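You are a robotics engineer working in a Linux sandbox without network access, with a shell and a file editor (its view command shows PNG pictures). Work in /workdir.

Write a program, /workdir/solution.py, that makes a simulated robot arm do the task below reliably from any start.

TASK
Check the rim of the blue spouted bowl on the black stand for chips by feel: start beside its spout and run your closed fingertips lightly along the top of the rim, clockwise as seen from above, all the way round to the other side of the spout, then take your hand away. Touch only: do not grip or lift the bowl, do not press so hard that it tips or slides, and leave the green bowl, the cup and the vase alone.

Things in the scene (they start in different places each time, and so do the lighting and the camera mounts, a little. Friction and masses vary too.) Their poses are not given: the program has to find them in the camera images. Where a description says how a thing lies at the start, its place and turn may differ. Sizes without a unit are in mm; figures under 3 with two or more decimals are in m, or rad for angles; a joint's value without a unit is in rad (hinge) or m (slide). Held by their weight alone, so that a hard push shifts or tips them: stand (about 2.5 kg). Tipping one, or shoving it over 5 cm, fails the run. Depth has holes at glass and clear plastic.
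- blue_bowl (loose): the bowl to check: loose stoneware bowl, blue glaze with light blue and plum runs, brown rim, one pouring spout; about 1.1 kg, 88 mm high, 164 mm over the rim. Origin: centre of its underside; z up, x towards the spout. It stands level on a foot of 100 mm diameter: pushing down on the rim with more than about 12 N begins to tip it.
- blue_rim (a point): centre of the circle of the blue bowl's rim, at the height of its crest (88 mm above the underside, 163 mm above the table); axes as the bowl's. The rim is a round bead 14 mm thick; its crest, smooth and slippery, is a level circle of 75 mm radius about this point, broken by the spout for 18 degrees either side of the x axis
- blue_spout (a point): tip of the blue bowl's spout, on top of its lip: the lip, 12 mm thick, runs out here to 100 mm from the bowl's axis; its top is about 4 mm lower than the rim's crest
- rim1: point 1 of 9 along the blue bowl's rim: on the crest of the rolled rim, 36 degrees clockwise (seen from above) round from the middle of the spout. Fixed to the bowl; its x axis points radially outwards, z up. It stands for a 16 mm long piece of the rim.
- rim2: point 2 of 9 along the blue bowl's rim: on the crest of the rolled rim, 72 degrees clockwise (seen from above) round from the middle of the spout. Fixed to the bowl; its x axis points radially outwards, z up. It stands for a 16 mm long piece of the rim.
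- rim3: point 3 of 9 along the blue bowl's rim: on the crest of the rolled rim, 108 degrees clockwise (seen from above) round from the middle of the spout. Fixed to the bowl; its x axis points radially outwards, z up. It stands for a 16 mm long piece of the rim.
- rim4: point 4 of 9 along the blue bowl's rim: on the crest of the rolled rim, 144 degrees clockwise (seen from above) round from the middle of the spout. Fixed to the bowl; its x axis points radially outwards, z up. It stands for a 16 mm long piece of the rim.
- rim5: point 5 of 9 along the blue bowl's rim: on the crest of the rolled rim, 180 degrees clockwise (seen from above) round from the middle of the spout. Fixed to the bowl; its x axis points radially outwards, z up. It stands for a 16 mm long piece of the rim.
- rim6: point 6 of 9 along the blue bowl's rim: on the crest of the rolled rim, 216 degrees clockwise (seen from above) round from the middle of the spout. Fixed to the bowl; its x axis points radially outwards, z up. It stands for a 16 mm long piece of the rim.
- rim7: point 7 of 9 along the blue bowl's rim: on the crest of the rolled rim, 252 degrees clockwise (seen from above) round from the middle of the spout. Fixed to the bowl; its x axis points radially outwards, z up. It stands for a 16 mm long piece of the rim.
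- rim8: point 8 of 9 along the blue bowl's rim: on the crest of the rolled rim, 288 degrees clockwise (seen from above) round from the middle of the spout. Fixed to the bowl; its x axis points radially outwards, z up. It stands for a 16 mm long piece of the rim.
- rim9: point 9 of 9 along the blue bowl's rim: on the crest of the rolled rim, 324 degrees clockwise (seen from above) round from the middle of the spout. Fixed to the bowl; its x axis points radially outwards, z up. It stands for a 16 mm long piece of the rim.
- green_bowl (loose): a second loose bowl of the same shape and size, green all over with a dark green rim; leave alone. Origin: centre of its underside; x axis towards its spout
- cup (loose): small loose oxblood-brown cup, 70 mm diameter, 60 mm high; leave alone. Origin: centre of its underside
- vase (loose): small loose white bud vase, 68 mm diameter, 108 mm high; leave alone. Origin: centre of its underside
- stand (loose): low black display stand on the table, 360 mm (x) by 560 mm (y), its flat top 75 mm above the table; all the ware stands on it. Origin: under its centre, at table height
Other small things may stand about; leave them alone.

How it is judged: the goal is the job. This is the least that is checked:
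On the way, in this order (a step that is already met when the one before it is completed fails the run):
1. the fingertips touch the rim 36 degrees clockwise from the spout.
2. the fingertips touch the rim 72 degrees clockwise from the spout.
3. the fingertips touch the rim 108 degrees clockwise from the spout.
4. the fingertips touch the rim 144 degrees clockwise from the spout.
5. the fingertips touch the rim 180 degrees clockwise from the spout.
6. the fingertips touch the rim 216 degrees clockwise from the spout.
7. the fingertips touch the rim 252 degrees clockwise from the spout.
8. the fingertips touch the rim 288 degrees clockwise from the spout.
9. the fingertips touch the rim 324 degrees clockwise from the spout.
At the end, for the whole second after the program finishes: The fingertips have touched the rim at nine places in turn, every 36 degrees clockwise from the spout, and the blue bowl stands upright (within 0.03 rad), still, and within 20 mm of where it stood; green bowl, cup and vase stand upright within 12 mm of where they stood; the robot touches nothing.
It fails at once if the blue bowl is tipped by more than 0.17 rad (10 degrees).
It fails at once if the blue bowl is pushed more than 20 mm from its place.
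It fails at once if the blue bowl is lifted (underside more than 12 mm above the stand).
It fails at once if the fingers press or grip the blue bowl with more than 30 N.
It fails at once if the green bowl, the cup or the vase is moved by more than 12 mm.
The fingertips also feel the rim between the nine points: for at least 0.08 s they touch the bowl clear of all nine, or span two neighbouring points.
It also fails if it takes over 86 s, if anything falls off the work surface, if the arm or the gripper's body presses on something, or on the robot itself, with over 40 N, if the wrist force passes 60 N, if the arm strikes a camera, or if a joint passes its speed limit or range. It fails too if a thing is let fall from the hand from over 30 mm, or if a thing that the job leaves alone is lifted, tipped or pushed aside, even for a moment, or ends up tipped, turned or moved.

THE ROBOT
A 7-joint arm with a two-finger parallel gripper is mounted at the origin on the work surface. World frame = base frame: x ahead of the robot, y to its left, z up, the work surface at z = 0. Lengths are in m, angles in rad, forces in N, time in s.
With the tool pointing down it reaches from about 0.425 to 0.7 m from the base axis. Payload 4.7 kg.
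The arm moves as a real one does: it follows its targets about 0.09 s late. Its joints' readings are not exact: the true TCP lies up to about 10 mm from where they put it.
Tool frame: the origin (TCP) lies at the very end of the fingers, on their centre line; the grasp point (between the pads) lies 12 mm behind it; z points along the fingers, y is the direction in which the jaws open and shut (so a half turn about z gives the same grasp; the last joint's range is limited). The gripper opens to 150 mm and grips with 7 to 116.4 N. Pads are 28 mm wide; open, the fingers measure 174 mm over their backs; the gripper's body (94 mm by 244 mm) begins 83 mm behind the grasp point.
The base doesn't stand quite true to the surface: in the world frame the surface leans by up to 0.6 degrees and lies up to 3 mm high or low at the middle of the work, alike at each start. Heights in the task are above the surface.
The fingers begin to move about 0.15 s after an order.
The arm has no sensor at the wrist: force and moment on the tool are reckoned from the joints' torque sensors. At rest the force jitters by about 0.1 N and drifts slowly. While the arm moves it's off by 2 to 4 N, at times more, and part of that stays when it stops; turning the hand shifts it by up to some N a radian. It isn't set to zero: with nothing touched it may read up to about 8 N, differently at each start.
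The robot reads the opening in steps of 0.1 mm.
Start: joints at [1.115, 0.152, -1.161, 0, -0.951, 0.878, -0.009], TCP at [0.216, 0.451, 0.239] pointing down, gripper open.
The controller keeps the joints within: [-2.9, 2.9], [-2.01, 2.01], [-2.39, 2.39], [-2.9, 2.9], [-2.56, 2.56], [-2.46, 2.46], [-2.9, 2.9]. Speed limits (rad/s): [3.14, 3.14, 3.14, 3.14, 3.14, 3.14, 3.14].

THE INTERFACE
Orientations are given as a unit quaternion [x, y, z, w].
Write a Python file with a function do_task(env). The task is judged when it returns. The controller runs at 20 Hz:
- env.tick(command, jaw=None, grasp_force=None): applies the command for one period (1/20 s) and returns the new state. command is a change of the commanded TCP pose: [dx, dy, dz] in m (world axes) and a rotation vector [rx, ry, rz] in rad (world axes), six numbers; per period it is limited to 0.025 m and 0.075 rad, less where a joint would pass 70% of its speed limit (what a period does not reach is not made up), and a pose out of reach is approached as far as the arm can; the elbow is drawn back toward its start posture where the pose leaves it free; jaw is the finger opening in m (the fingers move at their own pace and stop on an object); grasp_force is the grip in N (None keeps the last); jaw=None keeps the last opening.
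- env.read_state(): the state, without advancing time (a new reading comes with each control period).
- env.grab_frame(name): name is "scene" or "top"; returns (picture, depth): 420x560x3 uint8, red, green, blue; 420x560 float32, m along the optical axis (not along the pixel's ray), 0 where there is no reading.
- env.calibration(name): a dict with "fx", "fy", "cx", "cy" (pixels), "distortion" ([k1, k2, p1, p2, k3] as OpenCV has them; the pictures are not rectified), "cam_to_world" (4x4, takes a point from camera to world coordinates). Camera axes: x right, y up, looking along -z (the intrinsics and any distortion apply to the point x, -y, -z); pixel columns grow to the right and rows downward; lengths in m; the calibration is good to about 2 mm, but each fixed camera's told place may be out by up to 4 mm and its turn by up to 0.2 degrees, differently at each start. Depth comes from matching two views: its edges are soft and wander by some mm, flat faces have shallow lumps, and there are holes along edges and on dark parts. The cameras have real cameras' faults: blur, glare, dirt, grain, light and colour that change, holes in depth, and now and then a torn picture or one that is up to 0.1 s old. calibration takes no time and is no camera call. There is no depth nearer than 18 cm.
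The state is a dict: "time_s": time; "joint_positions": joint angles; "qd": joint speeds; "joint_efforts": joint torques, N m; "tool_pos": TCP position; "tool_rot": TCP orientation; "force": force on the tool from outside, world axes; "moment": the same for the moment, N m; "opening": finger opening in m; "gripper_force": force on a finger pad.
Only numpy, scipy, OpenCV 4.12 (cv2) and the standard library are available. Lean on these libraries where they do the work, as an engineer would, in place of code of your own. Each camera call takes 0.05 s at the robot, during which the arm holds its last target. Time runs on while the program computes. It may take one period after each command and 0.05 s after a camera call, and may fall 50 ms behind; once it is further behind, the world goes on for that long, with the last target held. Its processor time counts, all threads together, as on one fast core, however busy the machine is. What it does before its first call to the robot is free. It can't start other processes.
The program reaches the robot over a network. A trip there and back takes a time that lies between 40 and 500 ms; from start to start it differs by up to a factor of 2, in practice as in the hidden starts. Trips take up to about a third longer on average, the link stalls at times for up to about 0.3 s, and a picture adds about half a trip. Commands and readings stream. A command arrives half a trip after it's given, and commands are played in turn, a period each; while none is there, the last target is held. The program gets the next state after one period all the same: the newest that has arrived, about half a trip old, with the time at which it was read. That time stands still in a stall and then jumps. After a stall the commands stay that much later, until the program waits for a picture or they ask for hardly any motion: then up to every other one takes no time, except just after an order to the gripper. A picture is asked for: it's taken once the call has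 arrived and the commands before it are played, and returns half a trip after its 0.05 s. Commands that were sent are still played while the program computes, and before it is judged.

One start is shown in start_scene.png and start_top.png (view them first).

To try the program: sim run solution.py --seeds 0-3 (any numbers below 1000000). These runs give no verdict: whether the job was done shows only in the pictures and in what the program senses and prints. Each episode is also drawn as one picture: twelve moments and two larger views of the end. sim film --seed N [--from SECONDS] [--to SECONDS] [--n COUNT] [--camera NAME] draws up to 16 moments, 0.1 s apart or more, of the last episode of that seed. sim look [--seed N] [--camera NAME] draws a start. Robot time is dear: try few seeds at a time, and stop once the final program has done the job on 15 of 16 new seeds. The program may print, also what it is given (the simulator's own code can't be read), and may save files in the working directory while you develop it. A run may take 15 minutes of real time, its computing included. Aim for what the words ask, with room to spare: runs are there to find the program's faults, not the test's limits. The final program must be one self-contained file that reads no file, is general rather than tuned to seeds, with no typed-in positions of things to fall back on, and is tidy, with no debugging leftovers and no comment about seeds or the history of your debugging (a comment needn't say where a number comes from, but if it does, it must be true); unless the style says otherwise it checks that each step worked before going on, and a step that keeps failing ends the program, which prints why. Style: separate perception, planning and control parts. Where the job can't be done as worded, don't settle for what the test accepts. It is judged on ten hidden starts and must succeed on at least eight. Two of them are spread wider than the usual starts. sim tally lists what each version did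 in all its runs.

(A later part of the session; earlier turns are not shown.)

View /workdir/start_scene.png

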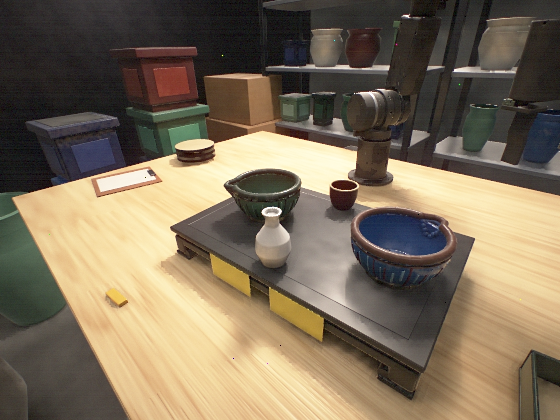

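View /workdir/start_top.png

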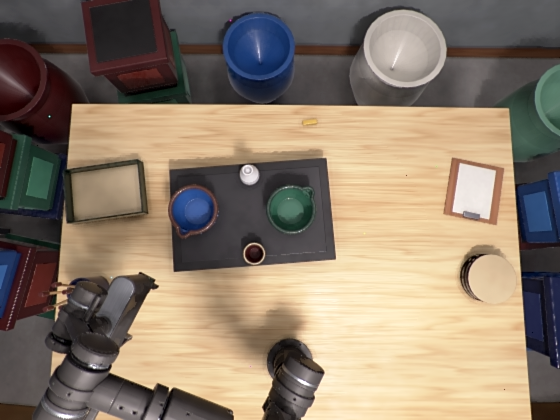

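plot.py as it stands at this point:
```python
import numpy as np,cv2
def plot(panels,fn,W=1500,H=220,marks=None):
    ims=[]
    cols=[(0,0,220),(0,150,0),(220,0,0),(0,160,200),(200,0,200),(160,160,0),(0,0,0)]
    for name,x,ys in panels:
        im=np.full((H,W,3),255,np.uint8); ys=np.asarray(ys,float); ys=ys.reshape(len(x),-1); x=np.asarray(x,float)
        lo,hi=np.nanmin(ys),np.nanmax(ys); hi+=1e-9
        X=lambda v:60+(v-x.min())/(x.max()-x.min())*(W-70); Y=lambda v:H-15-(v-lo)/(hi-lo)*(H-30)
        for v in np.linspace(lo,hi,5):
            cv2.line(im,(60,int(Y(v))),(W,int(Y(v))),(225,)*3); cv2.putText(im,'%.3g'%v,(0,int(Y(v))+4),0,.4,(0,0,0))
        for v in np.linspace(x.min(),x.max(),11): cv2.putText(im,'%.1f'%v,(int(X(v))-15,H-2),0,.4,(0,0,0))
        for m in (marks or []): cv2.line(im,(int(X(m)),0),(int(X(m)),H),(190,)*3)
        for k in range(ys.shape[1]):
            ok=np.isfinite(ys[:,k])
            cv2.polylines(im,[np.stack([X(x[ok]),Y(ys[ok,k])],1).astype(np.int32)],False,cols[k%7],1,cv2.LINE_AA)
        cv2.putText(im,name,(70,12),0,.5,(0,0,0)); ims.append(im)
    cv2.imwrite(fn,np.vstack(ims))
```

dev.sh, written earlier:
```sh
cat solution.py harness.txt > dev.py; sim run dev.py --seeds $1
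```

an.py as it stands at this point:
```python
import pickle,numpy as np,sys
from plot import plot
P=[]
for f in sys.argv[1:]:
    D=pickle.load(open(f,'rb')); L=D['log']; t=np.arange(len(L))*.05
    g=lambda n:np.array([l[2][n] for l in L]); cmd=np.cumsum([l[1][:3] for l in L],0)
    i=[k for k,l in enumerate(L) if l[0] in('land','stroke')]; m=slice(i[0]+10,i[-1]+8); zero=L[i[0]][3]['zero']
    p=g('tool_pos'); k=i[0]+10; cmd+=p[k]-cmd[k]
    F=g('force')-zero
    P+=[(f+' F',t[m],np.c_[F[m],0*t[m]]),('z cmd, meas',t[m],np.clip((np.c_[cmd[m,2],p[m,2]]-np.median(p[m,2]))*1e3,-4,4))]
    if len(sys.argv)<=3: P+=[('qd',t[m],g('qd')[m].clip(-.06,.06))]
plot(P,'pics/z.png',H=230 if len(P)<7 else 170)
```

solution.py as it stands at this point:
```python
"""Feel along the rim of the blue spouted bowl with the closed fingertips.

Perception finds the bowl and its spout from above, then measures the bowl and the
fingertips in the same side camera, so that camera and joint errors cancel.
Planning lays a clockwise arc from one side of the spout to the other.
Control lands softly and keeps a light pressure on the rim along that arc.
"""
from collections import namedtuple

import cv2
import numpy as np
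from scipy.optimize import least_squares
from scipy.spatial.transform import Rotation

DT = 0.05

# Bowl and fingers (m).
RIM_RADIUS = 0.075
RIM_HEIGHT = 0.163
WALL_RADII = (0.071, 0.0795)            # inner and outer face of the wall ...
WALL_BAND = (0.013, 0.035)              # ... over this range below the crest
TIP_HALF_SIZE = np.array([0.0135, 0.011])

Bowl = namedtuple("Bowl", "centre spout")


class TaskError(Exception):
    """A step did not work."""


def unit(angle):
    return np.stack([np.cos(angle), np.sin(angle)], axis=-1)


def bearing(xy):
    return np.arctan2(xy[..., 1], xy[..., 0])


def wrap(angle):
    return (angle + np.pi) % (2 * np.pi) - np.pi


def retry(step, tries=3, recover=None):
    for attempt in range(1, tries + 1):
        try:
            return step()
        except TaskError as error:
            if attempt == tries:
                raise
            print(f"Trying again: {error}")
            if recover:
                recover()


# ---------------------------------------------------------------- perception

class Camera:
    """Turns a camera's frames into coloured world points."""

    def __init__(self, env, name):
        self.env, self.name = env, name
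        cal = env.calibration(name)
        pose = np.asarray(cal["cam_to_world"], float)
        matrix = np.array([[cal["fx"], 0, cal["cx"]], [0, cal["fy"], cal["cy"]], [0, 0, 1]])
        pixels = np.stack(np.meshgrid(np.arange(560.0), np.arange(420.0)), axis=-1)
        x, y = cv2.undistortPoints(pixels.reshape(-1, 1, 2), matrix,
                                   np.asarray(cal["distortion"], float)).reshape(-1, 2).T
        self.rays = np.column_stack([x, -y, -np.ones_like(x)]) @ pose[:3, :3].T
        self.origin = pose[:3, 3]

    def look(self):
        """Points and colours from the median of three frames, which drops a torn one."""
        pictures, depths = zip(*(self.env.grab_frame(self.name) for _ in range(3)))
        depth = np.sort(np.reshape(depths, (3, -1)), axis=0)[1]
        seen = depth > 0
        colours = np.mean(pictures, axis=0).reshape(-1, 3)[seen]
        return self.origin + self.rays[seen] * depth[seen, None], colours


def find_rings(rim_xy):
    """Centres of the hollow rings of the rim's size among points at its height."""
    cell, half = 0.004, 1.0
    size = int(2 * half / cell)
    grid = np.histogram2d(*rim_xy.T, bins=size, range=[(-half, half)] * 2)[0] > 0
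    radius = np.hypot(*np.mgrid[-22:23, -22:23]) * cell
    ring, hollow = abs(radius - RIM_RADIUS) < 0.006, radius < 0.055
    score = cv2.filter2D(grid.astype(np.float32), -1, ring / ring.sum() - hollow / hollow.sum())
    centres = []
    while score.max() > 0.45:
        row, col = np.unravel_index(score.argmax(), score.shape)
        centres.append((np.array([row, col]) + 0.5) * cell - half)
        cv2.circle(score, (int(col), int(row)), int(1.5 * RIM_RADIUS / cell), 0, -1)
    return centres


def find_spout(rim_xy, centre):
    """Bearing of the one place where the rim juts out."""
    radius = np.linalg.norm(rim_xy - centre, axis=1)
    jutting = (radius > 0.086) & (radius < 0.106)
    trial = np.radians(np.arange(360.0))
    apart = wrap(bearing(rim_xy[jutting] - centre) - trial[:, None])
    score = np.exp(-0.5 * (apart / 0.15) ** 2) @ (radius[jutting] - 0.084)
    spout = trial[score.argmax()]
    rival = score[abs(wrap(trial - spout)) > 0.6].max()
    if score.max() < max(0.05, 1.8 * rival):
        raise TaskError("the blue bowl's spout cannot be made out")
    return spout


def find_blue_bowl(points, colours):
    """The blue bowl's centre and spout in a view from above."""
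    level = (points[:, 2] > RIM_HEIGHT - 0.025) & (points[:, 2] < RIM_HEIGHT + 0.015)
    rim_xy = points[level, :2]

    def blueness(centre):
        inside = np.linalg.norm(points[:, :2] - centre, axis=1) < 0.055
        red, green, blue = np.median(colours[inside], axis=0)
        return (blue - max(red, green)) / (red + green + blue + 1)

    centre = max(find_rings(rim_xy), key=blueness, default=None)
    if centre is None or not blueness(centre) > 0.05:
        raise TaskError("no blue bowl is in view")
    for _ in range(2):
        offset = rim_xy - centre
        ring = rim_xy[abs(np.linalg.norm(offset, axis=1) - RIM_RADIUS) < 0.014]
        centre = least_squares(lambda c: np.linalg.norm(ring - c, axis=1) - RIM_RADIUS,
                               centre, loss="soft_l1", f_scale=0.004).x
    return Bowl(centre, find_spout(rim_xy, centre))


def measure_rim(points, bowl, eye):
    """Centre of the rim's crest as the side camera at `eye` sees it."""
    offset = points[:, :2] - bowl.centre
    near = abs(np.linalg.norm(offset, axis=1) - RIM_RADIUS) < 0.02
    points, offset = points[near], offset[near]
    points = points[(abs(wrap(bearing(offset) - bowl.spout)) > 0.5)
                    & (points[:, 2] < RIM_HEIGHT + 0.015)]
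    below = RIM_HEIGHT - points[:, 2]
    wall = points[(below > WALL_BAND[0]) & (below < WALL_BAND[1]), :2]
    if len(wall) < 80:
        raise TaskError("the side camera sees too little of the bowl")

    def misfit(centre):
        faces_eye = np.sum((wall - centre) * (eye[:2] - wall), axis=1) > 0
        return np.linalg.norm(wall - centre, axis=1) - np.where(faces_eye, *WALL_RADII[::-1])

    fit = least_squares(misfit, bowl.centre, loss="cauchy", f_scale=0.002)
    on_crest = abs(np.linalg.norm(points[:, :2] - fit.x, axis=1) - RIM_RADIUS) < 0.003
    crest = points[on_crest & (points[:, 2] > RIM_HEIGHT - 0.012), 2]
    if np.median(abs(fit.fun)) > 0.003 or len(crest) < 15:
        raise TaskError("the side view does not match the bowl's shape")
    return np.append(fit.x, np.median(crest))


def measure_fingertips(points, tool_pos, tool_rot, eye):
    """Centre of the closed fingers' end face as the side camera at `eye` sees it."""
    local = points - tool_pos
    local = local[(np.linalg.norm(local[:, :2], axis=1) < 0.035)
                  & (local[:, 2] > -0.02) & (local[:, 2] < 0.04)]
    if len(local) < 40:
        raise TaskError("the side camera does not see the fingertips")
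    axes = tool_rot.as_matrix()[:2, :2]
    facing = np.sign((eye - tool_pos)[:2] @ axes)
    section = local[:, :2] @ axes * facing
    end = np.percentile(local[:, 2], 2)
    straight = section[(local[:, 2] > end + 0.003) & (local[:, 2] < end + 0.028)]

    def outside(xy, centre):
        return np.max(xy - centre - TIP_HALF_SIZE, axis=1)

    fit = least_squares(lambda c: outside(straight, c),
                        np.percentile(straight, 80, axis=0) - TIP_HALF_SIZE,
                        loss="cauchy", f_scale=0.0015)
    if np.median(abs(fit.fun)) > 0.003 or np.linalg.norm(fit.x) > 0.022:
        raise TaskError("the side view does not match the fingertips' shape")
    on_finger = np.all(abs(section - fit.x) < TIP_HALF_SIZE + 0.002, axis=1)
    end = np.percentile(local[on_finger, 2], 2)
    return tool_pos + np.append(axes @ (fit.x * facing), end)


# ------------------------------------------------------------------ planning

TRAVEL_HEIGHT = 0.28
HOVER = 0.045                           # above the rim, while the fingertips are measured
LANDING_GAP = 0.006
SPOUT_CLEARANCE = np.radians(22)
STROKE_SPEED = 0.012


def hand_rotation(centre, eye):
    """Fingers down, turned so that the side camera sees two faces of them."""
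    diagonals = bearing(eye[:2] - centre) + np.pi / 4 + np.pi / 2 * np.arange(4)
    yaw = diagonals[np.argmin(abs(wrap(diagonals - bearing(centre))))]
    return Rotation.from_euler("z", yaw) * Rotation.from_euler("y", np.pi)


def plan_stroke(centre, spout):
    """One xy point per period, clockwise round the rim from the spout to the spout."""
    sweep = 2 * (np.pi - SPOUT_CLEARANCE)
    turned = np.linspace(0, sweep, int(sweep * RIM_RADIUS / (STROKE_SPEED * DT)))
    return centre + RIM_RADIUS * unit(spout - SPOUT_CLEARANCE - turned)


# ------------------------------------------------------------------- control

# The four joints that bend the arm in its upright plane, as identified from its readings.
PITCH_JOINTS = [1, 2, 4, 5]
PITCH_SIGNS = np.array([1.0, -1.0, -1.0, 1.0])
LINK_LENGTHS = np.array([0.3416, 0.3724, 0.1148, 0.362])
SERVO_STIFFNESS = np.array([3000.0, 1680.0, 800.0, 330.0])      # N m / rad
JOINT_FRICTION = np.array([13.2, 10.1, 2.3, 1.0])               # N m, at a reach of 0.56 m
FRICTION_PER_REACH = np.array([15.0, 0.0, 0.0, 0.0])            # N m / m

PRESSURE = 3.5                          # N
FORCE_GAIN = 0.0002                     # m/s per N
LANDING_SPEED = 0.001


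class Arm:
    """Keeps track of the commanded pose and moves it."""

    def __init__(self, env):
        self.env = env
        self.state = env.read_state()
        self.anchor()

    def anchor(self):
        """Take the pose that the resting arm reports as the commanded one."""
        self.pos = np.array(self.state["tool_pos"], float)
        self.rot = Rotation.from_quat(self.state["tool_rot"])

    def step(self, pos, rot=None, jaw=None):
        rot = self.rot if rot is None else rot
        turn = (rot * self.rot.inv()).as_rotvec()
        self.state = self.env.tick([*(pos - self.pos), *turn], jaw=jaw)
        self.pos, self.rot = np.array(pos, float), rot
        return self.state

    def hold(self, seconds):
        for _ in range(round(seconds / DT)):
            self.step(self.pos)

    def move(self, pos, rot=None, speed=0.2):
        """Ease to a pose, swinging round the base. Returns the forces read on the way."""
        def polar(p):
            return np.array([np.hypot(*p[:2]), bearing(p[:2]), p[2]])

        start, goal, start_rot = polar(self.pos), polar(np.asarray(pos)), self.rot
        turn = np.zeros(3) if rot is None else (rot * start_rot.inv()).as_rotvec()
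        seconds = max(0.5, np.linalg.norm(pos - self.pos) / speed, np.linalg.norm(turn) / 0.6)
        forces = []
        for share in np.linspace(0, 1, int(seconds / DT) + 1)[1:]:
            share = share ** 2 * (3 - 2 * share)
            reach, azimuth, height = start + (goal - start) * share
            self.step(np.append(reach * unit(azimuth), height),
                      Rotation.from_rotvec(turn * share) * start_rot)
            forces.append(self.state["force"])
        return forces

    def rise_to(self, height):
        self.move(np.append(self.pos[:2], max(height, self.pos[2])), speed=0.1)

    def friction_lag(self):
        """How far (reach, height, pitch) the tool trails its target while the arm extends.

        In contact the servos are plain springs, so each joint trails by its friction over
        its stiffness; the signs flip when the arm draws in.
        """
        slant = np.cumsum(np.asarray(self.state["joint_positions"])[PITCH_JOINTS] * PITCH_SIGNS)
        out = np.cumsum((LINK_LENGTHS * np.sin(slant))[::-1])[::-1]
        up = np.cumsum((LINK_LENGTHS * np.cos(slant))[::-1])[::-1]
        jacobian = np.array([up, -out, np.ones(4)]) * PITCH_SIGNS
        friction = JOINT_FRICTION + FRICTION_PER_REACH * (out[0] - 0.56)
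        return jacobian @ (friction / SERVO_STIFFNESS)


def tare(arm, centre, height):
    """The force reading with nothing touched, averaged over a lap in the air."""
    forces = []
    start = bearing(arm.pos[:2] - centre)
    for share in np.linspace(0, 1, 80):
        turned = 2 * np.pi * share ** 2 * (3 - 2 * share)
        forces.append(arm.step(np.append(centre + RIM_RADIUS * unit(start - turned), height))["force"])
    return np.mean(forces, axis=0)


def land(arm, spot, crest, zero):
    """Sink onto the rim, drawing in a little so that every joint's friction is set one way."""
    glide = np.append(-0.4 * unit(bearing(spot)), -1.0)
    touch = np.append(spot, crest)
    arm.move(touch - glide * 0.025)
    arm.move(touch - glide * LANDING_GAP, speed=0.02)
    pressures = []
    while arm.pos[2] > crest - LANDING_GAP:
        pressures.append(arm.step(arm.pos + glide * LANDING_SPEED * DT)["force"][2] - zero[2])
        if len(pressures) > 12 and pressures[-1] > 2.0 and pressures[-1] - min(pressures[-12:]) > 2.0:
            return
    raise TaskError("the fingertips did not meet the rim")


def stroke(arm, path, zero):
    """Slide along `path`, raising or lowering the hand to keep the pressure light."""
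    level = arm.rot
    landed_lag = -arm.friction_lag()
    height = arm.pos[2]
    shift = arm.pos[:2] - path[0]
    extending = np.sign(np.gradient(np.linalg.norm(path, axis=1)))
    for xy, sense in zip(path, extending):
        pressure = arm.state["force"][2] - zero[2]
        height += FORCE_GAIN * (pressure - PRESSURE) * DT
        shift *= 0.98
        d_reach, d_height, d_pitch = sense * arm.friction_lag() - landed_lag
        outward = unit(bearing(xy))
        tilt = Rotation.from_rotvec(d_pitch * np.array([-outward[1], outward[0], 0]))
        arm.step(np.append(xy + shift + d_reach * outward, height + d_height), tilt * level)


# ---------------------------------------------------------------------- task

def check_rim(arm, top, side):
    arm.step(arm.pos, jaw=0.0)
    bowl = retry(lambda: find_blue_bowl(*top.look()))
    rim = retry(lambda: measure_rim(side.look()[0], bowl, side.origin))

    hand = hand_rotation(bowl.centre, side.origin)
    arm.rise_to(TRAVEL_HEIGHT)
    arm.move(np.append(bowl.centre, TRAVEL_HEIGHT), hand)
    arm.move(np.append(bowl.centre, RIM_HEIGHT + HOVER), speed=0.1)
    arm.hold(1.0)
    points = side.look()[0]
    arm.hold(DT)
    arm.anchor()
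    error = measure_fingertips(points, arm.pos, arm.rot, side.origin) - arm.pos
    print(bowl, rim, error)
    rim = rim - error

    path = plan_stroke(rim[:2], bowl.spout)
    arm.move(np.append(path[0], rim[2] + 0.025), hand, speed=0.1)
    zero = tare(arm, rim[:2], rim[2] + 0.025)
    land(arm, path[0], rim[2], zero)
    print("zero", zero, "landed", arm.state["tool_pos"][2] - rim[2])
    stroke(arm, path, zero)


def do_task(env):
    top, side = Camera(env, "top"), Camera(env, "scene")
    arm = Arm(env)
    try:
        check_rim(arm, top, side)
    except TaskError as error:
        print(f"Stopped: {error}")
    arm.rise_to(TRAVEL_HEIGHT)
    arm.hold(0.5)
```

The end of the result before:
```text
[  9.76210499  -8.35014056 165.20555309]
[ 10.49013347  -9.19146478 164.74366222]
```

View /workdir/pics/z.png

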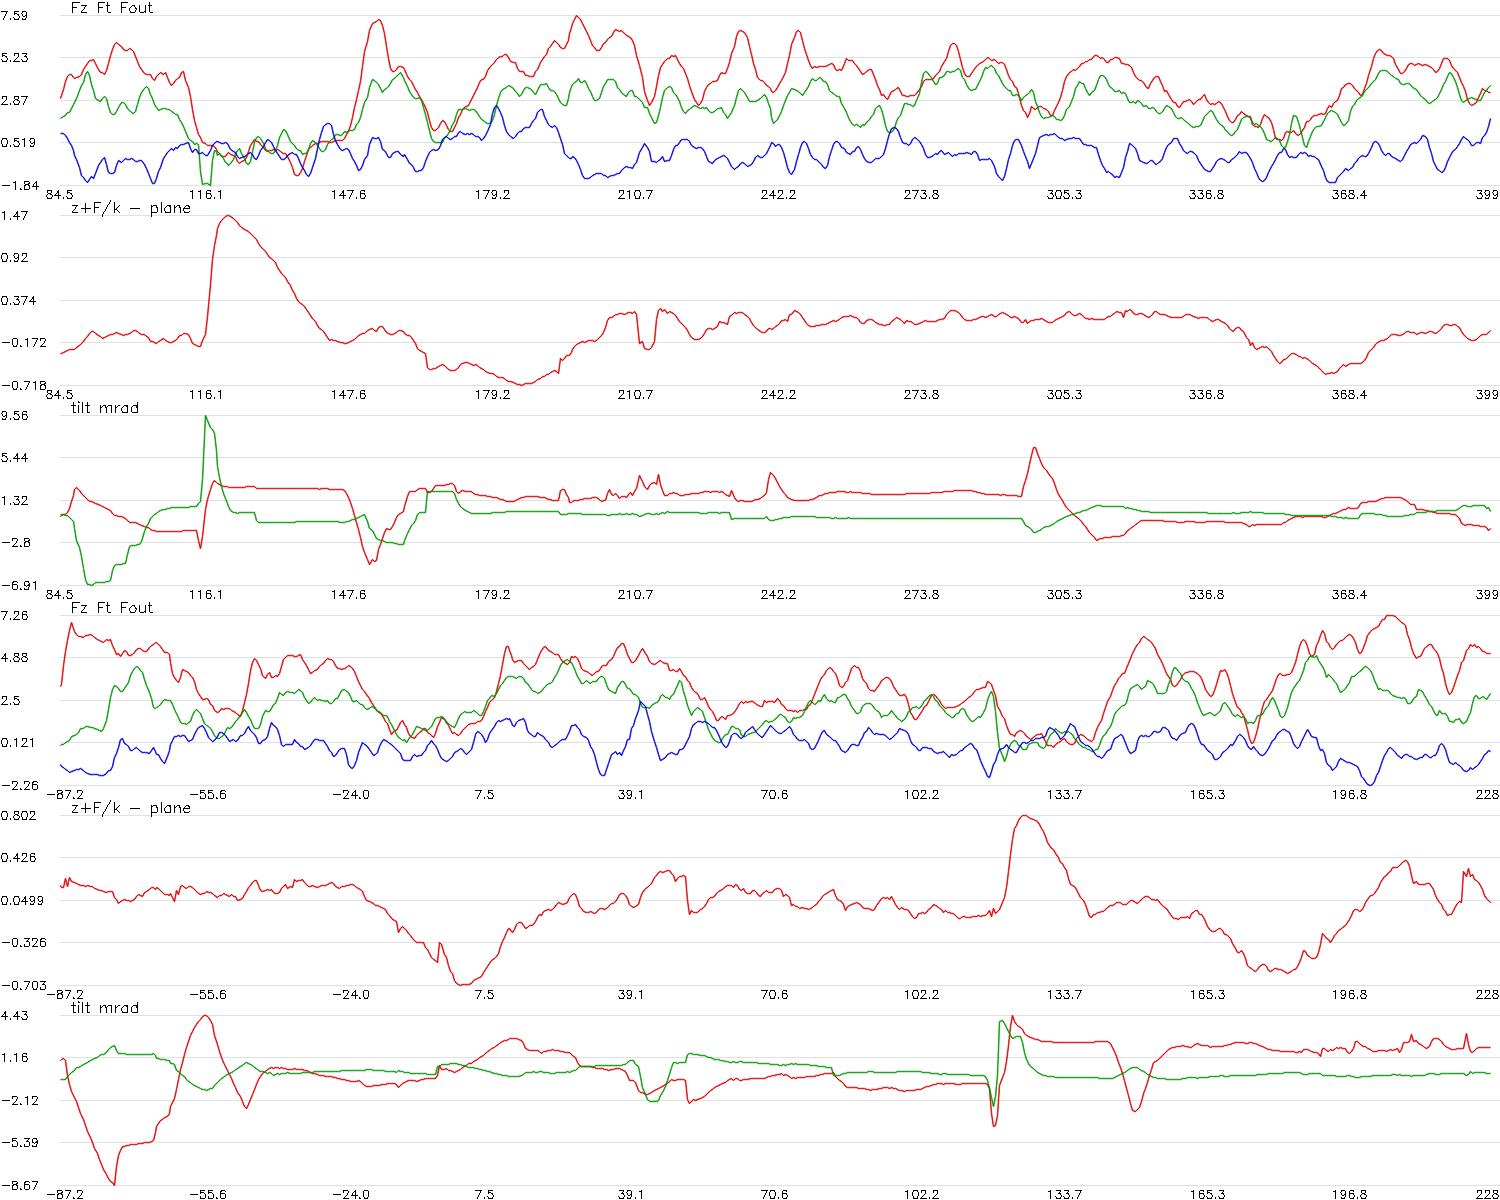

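```bash
cd /workdir; python3 - <<'E'
s=open('solution.py').read()
i=s.index('# ------------------------------------------------------------------ planning')
s=s[:i]+'''# ------------------------------------------------------------------ planning

TRAVEL_HEIGHT = 0.28
HOVER = 0.045                           # above the rim, while the fingertips are measured
CLEARANCE = 0.025                       # above the rim, while moving without touching it
SPOUT_MARGIN = np.radians(22)
STROKE_SPEED = 0.010


def hand_rotation(centre, eye):
    """Fingers down, turned so that the side camera sees two faces of them."""
    diagonals = bearing(eye[:2] - centre) + np.pi / 4 + np.pi / 2 * np.arange(4)
    yaw = diagonals[np.argmin(abs(wrap(diagonals - bearing(centre))))]
    return Rotation.from_euler("z", yaw) * Rotation.from_euler("y", np.pi)


def plan_stroke(centre, spout):
    """One xy point per period, clockwise round the rim from the spout to the spout."""
    sweep = 2 * (np.pi - SPOUT_MARGIN)
    turned = np.linspace(0, sweep, int(sweep * RIM_RADIUS / (STROKE_SPEED * DT)))
    return centre + RIM_RADIUS * unit(spout - SPOUT_MARGIN - turned)


# ------------------------------------------------------------------- control

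# The four joints that bend the arm in its upright plane, as identified from its readings.
PITCH_JOINTS = [1, 2, 4, 5]
PITCH_SIGNS = np.array([1.0, -1.0, -1.0, 1.0])
LINK_LENGTHS = np.array([0.3416, 0.3724, 0.1148, 0.362])
# Servos of the first three; the fourth stands over the fingertips and cannot lift them.
SERVO_STIFFNESS = np.array([3000.0, 1680.0, 800.0])     # N m / rad
JOINT_FRICTION = np.array([13.2, 10.1, 2.3])            # N m, at a reach of 0.56 m
FRICTION_PER_REACH = np.array([15.0, 0.0, 0.0])         # N m / m
SERVO_INTEGRAL_TIME = 0.2

CONTACT_STIFFNESS = 18000.0             # N/m
PRESSURE = 2.5                          # N, aimed for
PRESSURE_BAND = (1.5, 3.5)              # N, outside which the hand is hurried back
HURRY_GAIN = 0.00025                    # m/s per N
FELT = 1.0                              # N, least that counts as touching
TOO_HARD = 8.5                          # N
LONGEST_MISS = 0.015                    # m of rim passed without touching
REVERSAL_LIFT = 0.0001
LANDING_SPEED = 0.0005


class Arm:
    """Keeps track of the commanded pose and moves it."""

    def __init__(self, env):
        self.env = env
        self.state = env.read_state()
        self.anchor()

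    def anchor(self):
        """Take the pose that the resting arm reports as the commanded one."""
        self.pos = np.array(self.state["tool_pos"], float)
        self.rot = Rotation.from_quat(self.state["tool_rot"])

    def step(self, pos, rot=None, jaw=None):
        rot = self.rot if rot is None else rot
        turn = (rot * self.rot.inv()).as_rotvec()
        self.state = self.env.tick([*(pos - self.pos), *turn], jaw=jaw)
        self.pos, self.rot = np.array(pos, float), rot
        return self.state

    def hold(self, seconds):
        for _ in range(round(seconds / DT)):
            self.step(self.pos)

    def move(self, pos, rot=None, speed=0.2):
        """Ease to a pose, swinging round the base."""
        def polar(p):
            return np.array([np.hypot(*p[:2]), bearing(p[:2]), p[2]])

        start, goal, start_rot = polar(self.pos), polar(pos), self.rot
        turn = np.zeros(3) if rot is None else (rot * start_rot.inv()).as_rotvec()
        seconds = max(0.4, np.linalg.norm(pos - self.pos) / speed, np.linalg.norm(turn) / 0.6)
        for share in ease(seconds):
            reach, azimuth, height = start + (goal - start) * share
            self.step(np.append(reach * unit(azimuth), height),
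                      Rotation.from_rotvec(turn * share) * start_rot)

    def rise_to(self, height):
        self.move(np.append(self.pos[:2], max(height, self.pos[2])), speed=0.1)

    def reversal_kick(self):
        """Target offset (reach, height, pitch) that turns the arm from drawing in to extending.

        It carries the joints across their friction together. Without it the shoulder
        breaks free before the elbow and drives the fingertips down.
        """
        slant = np.cumsum(np.asarray(self.state["joint_positions"])[PITCH_JOINTS] * PITCH_SIGNS)
        out = np.cumsum((LINK_LENGTHS * np.sin(slant))[::-1])[::-1]
        up = np.cumsum((LINK_LENGTHS * np.cos(slant))[::-1])[::-1]
        jacobian = np.array([up, -out, np.ones(4)]) * PITCH_SIGNS
        friction = JOINT_FRICTION + FRICTION_PER_REACH * (out[0] - 0.56)
        return np.linalg.solve(np.linalg.pinv(jacobian)[:3], 2 * friction / SERVO_STIFFNESS)


def ease(seconds):
    """Shares from 0 to 1, one per period, starting and ending gently."""
    share = np.linspace(0, 1, int(seconds / DT) + 1)[1:]
    return share ** 2 * (3 - 2 * share)


class RimHeight:
    """Kalman filter for the tool height at which the fingertips just touch the rim.

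    The state is a height, two slopes, and how far the bead sinks into the seam between
    the fingers where it runs along it. Position and force come from the same reading,
    so the link's delay does not enter the estimate.
    """

    SEAM_SPAN = np.radians(25)
    WANDER, NOISE = 2e-5, 9e-5

    def __init__(self, centre, hand, touch):
        self.centre, self.origin = centre, touch[:2]
        self.seam = bearing(hand.apply([1, 0, 0]))
        self.mean = np.array([0.0, 0.0, 0.0, 0.00065])
        self.mean[0] = touch[2] - self.at(self.origin)
        self.cov = np.diag([1e-4, 0.012, 0.012, 2e-4]) ** 2

    def terms(self, xy):
        off_seam = np.arcsin(abs(np.cos(bearing(xy - self.centre) - self.seam)))
        return np.array([1.0, *(xy - self.origin), -max(0.0, 1 - off_seam / self.SEAM_SPAN)])

    def at(self, xy):
        return self.terms(xy) @ self.mean

    def update(self, tool_pos, pressure):
        terms = self.terms(tool_pos[:2])
        surprise = pressure / CONTACT_STIFFNESS - max(0.0, terms @ self.mean - tool_pos[2])
        self.cov[0, 0] += self.WANDER ** 2
        gain = self.cov @ terms / (terms @ self.cov @ terms + self.NOISE ** 2)
        self.mean += gain * surprise
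        self.cov -= np.outer(gain, terms @ self.cov)


def tare(arm, centre):
    """The upward force read with nothing touched, averaged over a lap in the air."""
    start, height = bearing(arm.pos[:2] - centre), arm.pos[2]
    lap = centre + RIM_RADIUS * unit(start - 2 * np.pi * ease(3.5))
    return np.mean([arm.step(np.append(xy, height))["force"][2] for xy in lap])


def land(arm, target, margin, hand, zero):
    """Sink onto the rim within `margin` of `target`; returns where the fingertips touch.

    The hand draws in a little as it sinks, so that the joints' friction is set one way.
    """
    glide = np.append(-0.4 * unit(bearing(target)), -1.0)
    arm.move(target - glide * CLEARANCE, hand)
    arm.move(target - glide * margin, speed=0.02)
    arm.hold(0.5)
    pressures = []
    while arm.pos[2] > target[2] - 1.5 * margin:
        pressures.append(arm.state["force"][2] - zero)
        before = min(pressures[-8:])
        if pressures[-1] > 2 * PRESSURE or pressures[-1] - before > 1.3:
            arm.hold(0.4)
            pressure = arm.state["force"][2] - zero
            if pressure > 2 * PRESSURE or pressure - before > 1.3:
                return arm.state["tool_pos"] + [0, 0, pressure / CONTACT_STIFFNESS]
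            pressures = []
        arm.step(arm.pos + glide * LANDING_SPEED * DT)
    raise TaskError("the fingertips did not meet the rim")


def stroke(arm, path, rim, hand, zero):
    """Slide lightly along `path`; returns how many of its points were felt."""
    shift = arm.pos[:2] - path[0]
    senses = np.where(np.gradient(np.linalg.norm(path, axis=1)) > 0, 1, -1)
    last_sense, kick, hurry = -1, np.zeros(3), 0.0
    smoothed, felt, last_time = PRESSURE, 0, None
    for index, (xy, sense) in enumerate(zip(path, senses)):
        state = arm.state
        if state["time_s"] != last_time:
            last_time = state["time_s"]
            pressure = state["force"][2] - zero
            rim.update(state["tool_pos"], pressure)
            smoothed += 0.4 * (pressure - smoothed)
            hurry += DT * (HURRY_GAIN * (smoothed - np.clip(smoothed, *PRESSURE_BAND)) - hurry)
        if smoothed > FELT:
            felt = index
        if smoothed > TOO_HARD or (index - felt) * STROKE_SPEED * DT > LONGEST_MISS:
            return felt

        kick *= np.exp(-DT / SERVO_INTEGRAL_TIME)
        if sense != last_sense:
            kick += sense * arm.reversal_kick() + [0, REVERSAL_LIFT, 0]
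            last_sense = sense
        shift *= 0.98
        outward = unit(bearing(xy))
        height = rim.at(xy) - PRESSURE / CONTACT_STIFFNESS + hurry
        arm.step(np.append(xy + shift + kick[0] * outward, height + kick[1]),
                 Rotation.from_rotvec(kick[2] * np.array([-outward[1], outward[0], 0])) * hand)
    return len(path)


# ---------------------------------------------------------------------- task

def check_rim(arm, top, side):
    arm.step(arm.pos, jaw=0.0)
    bowl = retry(lambda: find_blue_bowl(*top.look()))
    rim = retry(lambda: measure_rim(side.look()[0], bowl, side.origin))

    hand = hand_rotation(bowl.centre, side.origin)
    arm.rise_to(TRAVEL_HEIGHT)
    arm.move(np.append(bowl.centre, TRAVEL_HEIGHT), hand)
    arm.move(np.append(bowl.centre, RIM_HEIGHT + HOVER), speed=0.1)
    arm.hold(1.0)
    points = side.look()[0]
    arm.hold(DT)
    arm.anchor()
    error = measure_fingertips(points, arm.pos, arm.rot, side.origin) - arm.pos
    print(bowl, rim, error)
    seen = rim
    rim = rim - error + [0, 0, 0.003]

    path = plan_stroke(rim[:2], bowl.spout)
    arm.move(np.append(path[0], rim[2] + CLEARANCE), hand, speed=0.1)
    zero = tare(arm, rim[:2])
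    touch = land(arm, np.append(path[0], rim[2]), 0.004, hand, zero)
    print("zero", zero, "landed", touch[2] - rim[2])
    model = RimHeight(rim[:2], hand, touch)
    print(stroke(arm, path, model, hand, zero), len(path), model.mean)
    arm.rise_to(TRAVEL_HEIGHT)
    print("moved", measure_rim(side.look()[0], bowl, side.origin) - seen)


def do_task(env):
    top, side = Camera(env, "top"), Camera(env, "scene")
    arm = Arm(env)
    try:
        check_rim(arm, top, side)
    except TaskError as error:
        print(f"Stopped: {error}")
    arm.rise_to(TRAVEL_HEIGHT)
    arm.hold(0.5)
'''
open('solution.py','w').write(s)
E
sed -i "s/F=g('force')-zero/F=g('force')-np.r_[g('force')[[l[0]=='tare' for l in L],:2].mean(0),zero]/; s/i\[0\]+10/i[0]/g" an.py
sh dev.sh 0-1 | tee out.txt; python3 an.py $(grep -o '/workdir/data/r_[0-9]*.pkl' out.txt)
```

View /workdir/pics/z.png

```text
seed 0: ran (28.8 s, 0.07 s of it while the program computed)
  peaks (forces smoothed over 0.04 s; joint_speed as a share of its limit): {'wrist_N': 9.67, 'joint_speed': 0.2}
  printed:
    Bowl(centre=array([ 0.53255488, -0.12813838]), spout=np.float64(3.7873644768276953)) [ 0.52557027 -0.13289741  0.1655063 ] [-0.00724322 -0.00244528 -0.00425728]
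    zero -2.466792143004088 landed 0.0021823709670550917
    124 827 [ 0.17436872  0.08828823 -0.07747646  0.00065   ]
    moved [-9.44206688e-04 -3.32040523e-04 -5.41755892e-05]
    /workdir/data/r_74195.pkl
seed 1: ran (66.34 s)
  peaks (forces smoothed over 0.04 s; joint_speed as a share of its limit): {'wrist_N': 6.2, 'joint_speed': 0.22}
  printed:
    Bowl(centre=array([ 0.57475645, -0.14275784]), spout=np.float64(0.5410520681182421)) [ 0.57676731 -0.15095753  0.16011128] [-0.00281725  0.000294   -0.00871109]
    zero -0.6148347331195297 landed 0.0012766209411633478
    827 827 [ 0.17304276  0.01171279 -0.00827896  0.000781  ]
    moved [ 1.00318461e-04 -7.53848739e-05 -1.02059033e-03]
    /workdir/data/r_59065.pkl
seed 0 drawn, picture: /workdir/pics/film_13_0.png
seed 1 drawn, picture: /workdir/pics/film_13_1.png
2 run
```

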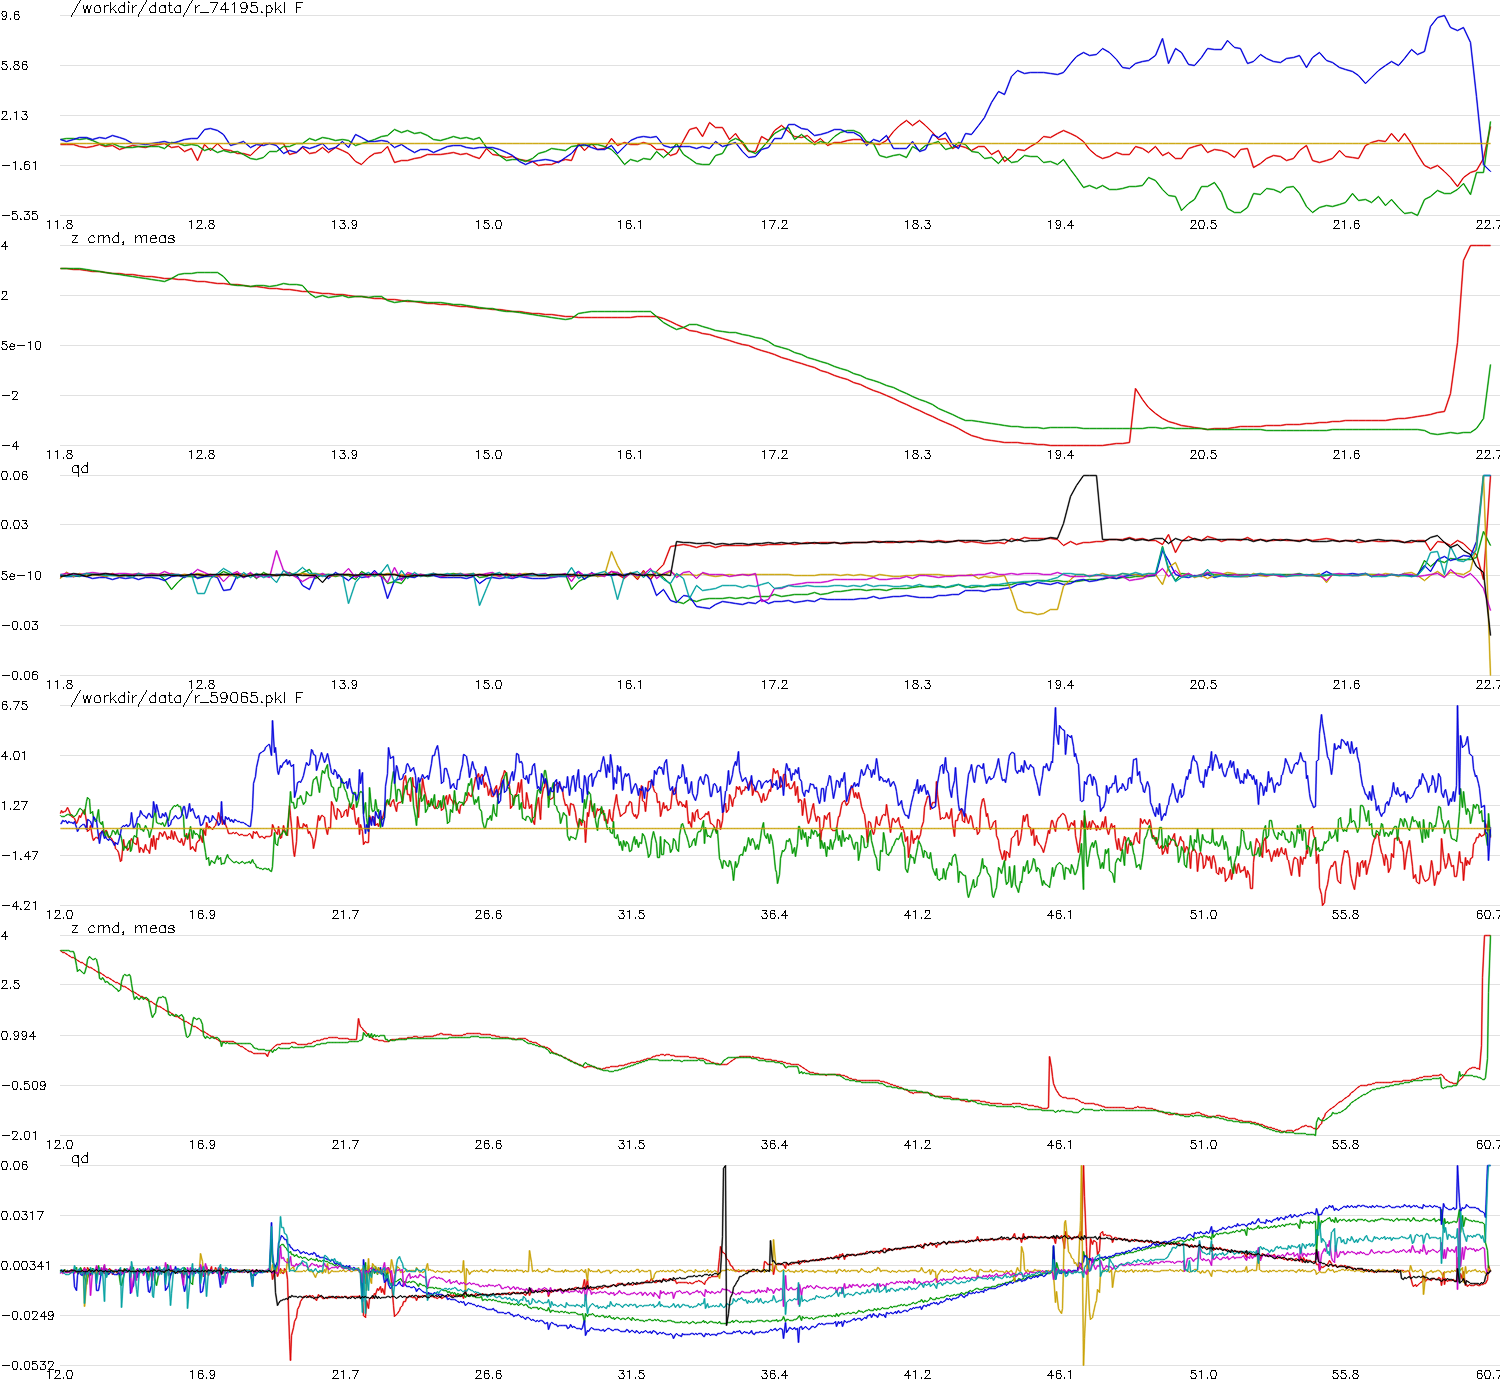

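```bash
cd /workdir; (cat solution.py; cat <<'E'
def do_task(env):
    import pickle
    arm=Arm(env); arm.step(arm.pos,jaw=0.); arm.rise_to(.28); hand=Rotation.from_euler('z',0.7)*Rotation.from_euler('y',np.pi)
    arm.move(np.array([.5,0,.28]),hand); arm.hold(.6); arm.anchor(); log=[]
    for r in (0.43,0.52,0.60,0.67):
        az=0.;arm.move(np.array([r+.01,0,.215]),hand,speed=.1); arm.move(np.array([r,0,.215]),hand,speed=.02)
        kick=np.zeros(3); last=-1
        for sense in (-1,1,-1,1,-1):
            for i in range(28):
                kick*=np.exp(-DT/SERVO_INTEGRAL_TIME)
                if sense!=last: kick+=sense*arm.reversal_kick(); last=sense
                r+=sense*.0024*DT; az+=.01*DT/r; o=unit(az)
                s=arm.step(np.append((r+kick[0])*o,.215+kick[1]),Rotation.from_rotvec(kick[2]*np.array([-o[1],o[0],0]))*hand)
                log.append((r,sense,kick.copy(),s))
    pickle.dump(log,open('/workdir/data/e3.pkl','wb'))
E
) > exp3.py; sim run exp3.py --seeds 3; cat > a10.py <<'E'
import pickle,numpy as np
from plot import plot
L=pickle.load(open('data/e3.pkl','rb')); t=np.arange(len(L))*.05; g=lambda n:np.array([l[3][n] for l in L]); p=g('tool_pos'); I=[1,2,4,5]
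print([(l[2]*1e3).round(2) for l in L[28::140]])
plot([('z',t,((p[:,2]-.215)*1e3).clip(-1,1)),('qd',t,g('qd')[:,I].clip(-.03,.03)),('tau2',t,g('joint_efforts')[:,1]),('tau3',t,g('joint_efforts')[:,2]),('tau56',t,g('joint_efforts')[:,4:6])],'pics/z.png',marks=list(t[::28]),H=260)
E
python3 a10.py
```

View /workdir/pics/z.png

```text
seed 3: ran (39.55 s)
  peaks (forces smoothed over 0.04 s; joint_speed as a share of its limit): {'wrist_N': 3.65, 'joint_speed': 0.2}
seed 3 drawn, picture: /workdir/pics/film_14_3.png
1 run
[array([ 6.35,  2.61, -9.13]), array([ 5.91,  1.59, -7.39]), array([ 5.05,  0.56, -5.23]), array([ 3.61, -0.44, -2.19])]
```

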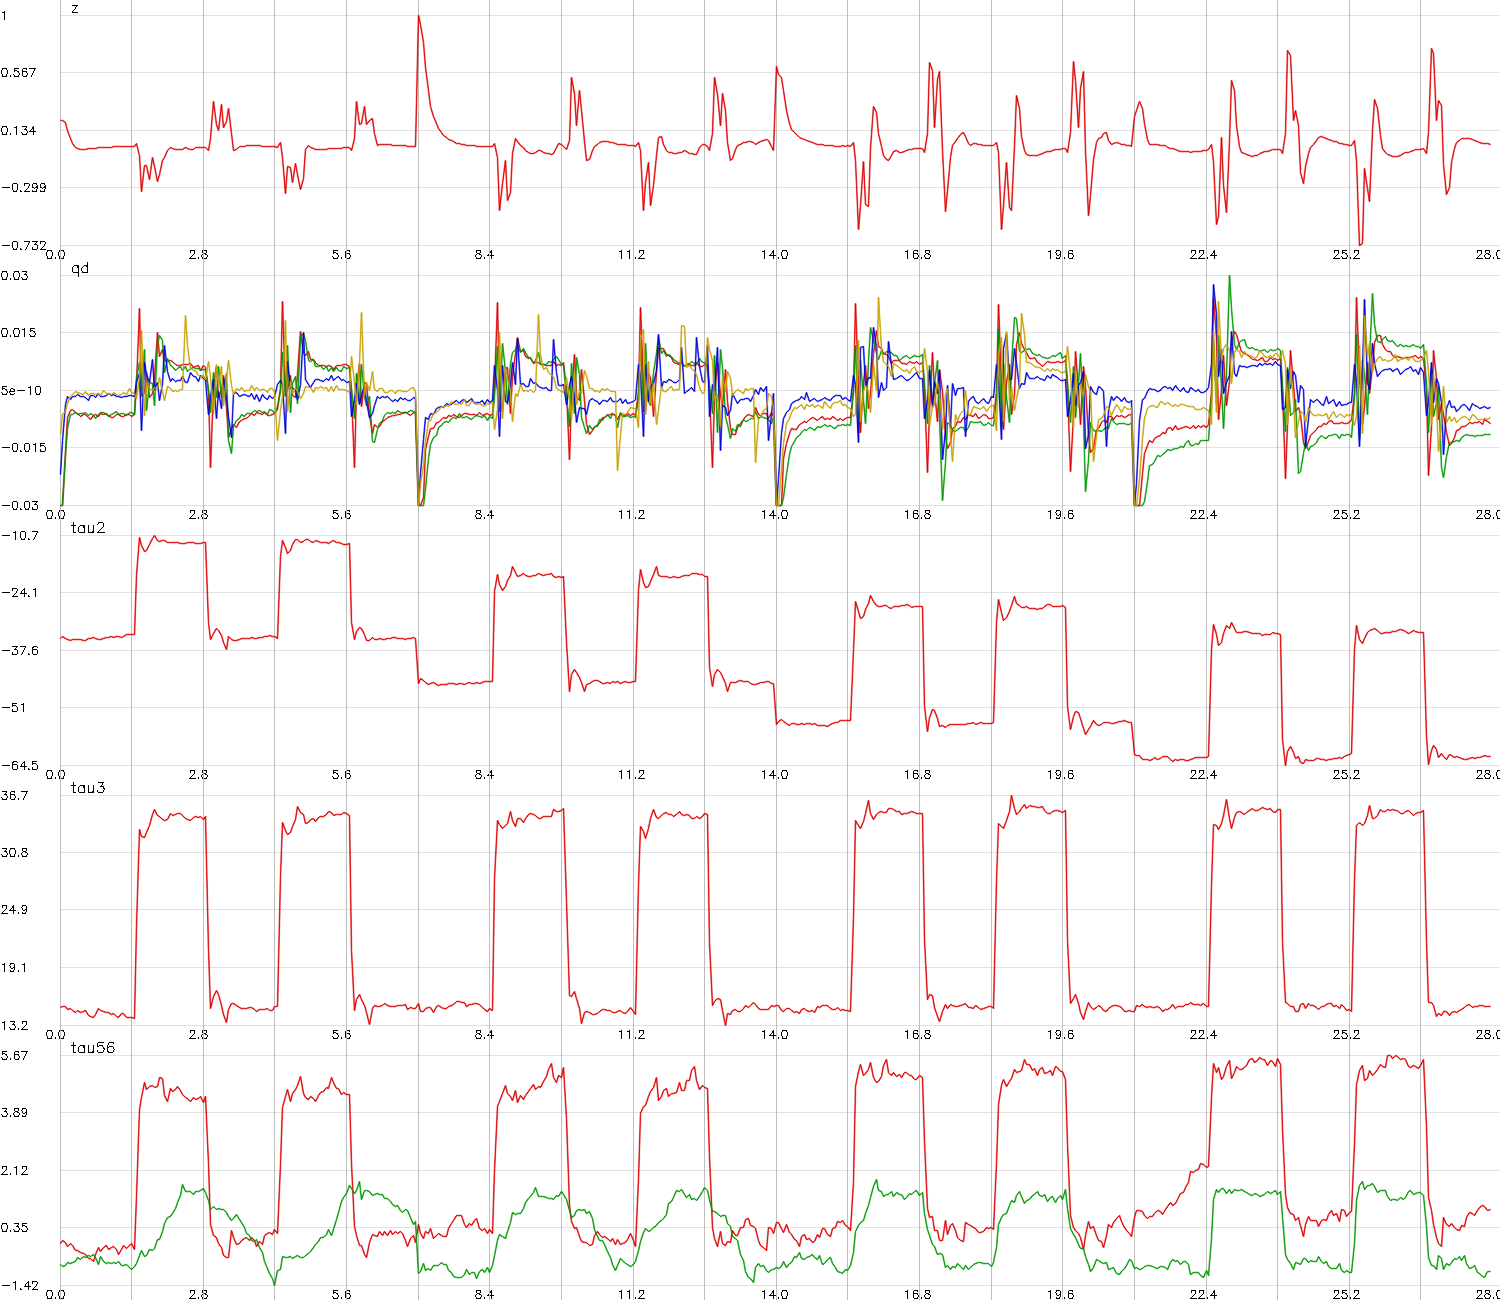

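```bash
cd /workdir; (cat solution.py; cat <<'E'
def do_task(env):
    import pickle, itertools
    global SERVO_STIFFNESS
    K0=SERVO_STIFFNESS.copy()
    arm=Arm(env); arm.step(arm.pos,jaw=0.); arm.rise_to(.28); hand=Rotation.from_euler('z',0.7)*Rotation.from_euler('y',np.pi)
    arm.move(np.array([.5,0,.28]),hand); arm.hold(.6); arm.anchor(); log=[]
    for r in (0.47,0.64):
        az=-0.15;arm.move(np.append((r+.01)*unit(az),.215),hand,speed=.1); arm.move(np.append(r*unit(az),.215),hand,speed=.01)
        kick=np.zeros(3)
        for n,s2,s3 in [(1,.95,1.05),(1,.9,1.05),(1,.95,1.1),(2,1,1),(2,1,1.05),(2,1,1.1),(2,.95,1.05),(2,1.05,1.1),(3,1,1.05),(3,1,1.1),(3,1.05,1.1),(3,1.05,1.15)]:
          SERVO_STIFFNESS=K0/[s2,s3,s3]
          for sense in (1,-1):
            for i in range(24):
                kick*=np.exp(-DT/SERVO_INTEGRAL_TIME)
                if i<n: kick+=sense*arm.reversal_kick()/n
                r+=sense*.0024*DT; az+=.008*DT/r; o=unit(az)
                s=arm.step(np.append((r+kick[0])*o,.215+kick[1]),Rotation.from_rotvec(kick[2]*np.array([-o[1],o[0],0]))*hand)
                log.append((r,sense,(n,s2,s3),s))
    pickle.dump(log,open('/workdir/data/e4.pkl','wb'))
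E
) > exp3.py; sim run exp3.py --seeds 4; cat > a10.py <<'E'
import pickle,numpy as np
from plot import plot
L=pickle.load(open('data/e4.pkl','rb')); t=np.arange(len(L))/48; g=lambda n:np.array([l[3][n] for l in L]); p=g('tool_pos'); I=[1,2]
z=(p[:,2]-np.median(p[:,2]))*1e3
for i in range(0,576,48): print(L[i][2],[(z[j+1:j+24].min().round(2).item(),z[j+1:j+24].max().round(2).item()) for j in (i,i+24,i+576,i+600)])
P=[]
for m in (slice(0,576),slice(576,None)): P+=[('z',t[m],z[m].clip(-1,1)),('qd',t[m],g('qd')[m][:,I].clip(-.03,.03))]
plot(P,'pics/z.png',marks=list(t[::48]),H=260)
E
python3 a10.py
```

View /workdir/pics/z.png

```text
seed 4: ran (68.86 s)
  peaks (forces smoothed over 0.04 s; joint_speed as a share of its limit): {'wrist_N': 3.65, 'joint_speed': 0.2}
seed 4 drawn, picture: /workdir/pics/film_15_4.png
1 run
(1, 0.95, 1.05) [(-0.05, 0.1), (-0.06, 0.05), (-0.22, 0.43), (-0.47, 0.25)]
(1, 0.9, 1.05) [(-0.0, 0.19), (-0.15, 0.01), (-0.06, 0.59), (-0.62, 0.05)]
(1, 0.95, 1.1) [(-0.01, 0.24), (-0.26, 0.03), (-0.06, 0.59), (-0.63, 0.06)]
(2, 1, 1) [(-0.37, 0.02), (-0.13, 0.5), (-0.61, 0.17), (-0.17, 0.64)]
(2, 1, 1.05) [(-0.2, 0.05), (-0.08, 0.2), (-0.4, 0.36), (-0.3, 0.41)]
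(2, 1, 1.1) [(-0.03, 0.14), (-0.13, 0.01), (-0.18, 0.4), (-0.41, 0.19)]
(2, 0.95, 1.05) [(-0.07, 0.08), (-0.08, 0.04), (-0.18, 0.46), (-0.4, 0.15)]
(2, 1.05, 1.1) [(-0.17, 0.13), (-0.09, 0.12), (-0.4, 0.32), (-0.3, 0.47)]
(3, 1, 1.05) [(-0.17, 0.03), (-0.03, 0.19), (-0.27, 0.19), (-0.23, 0.33)]
(3, 1, 1.1) [(-0.04, 0.22), (-0.11, 0.01), (-0.07, 0.36), (-0.35, 0.07)]
(3, 1.05, 1.1) [(-0.12, 0.09), (-0.04, 0.12), (-0.31, 0.34), (-0.37, 0.3)]
(3, 1.05, 1.15) [(-0.06, 0.32), (-0.3, 0.05), (-0.08, 0.43), (-0.48, 0.09)]
```

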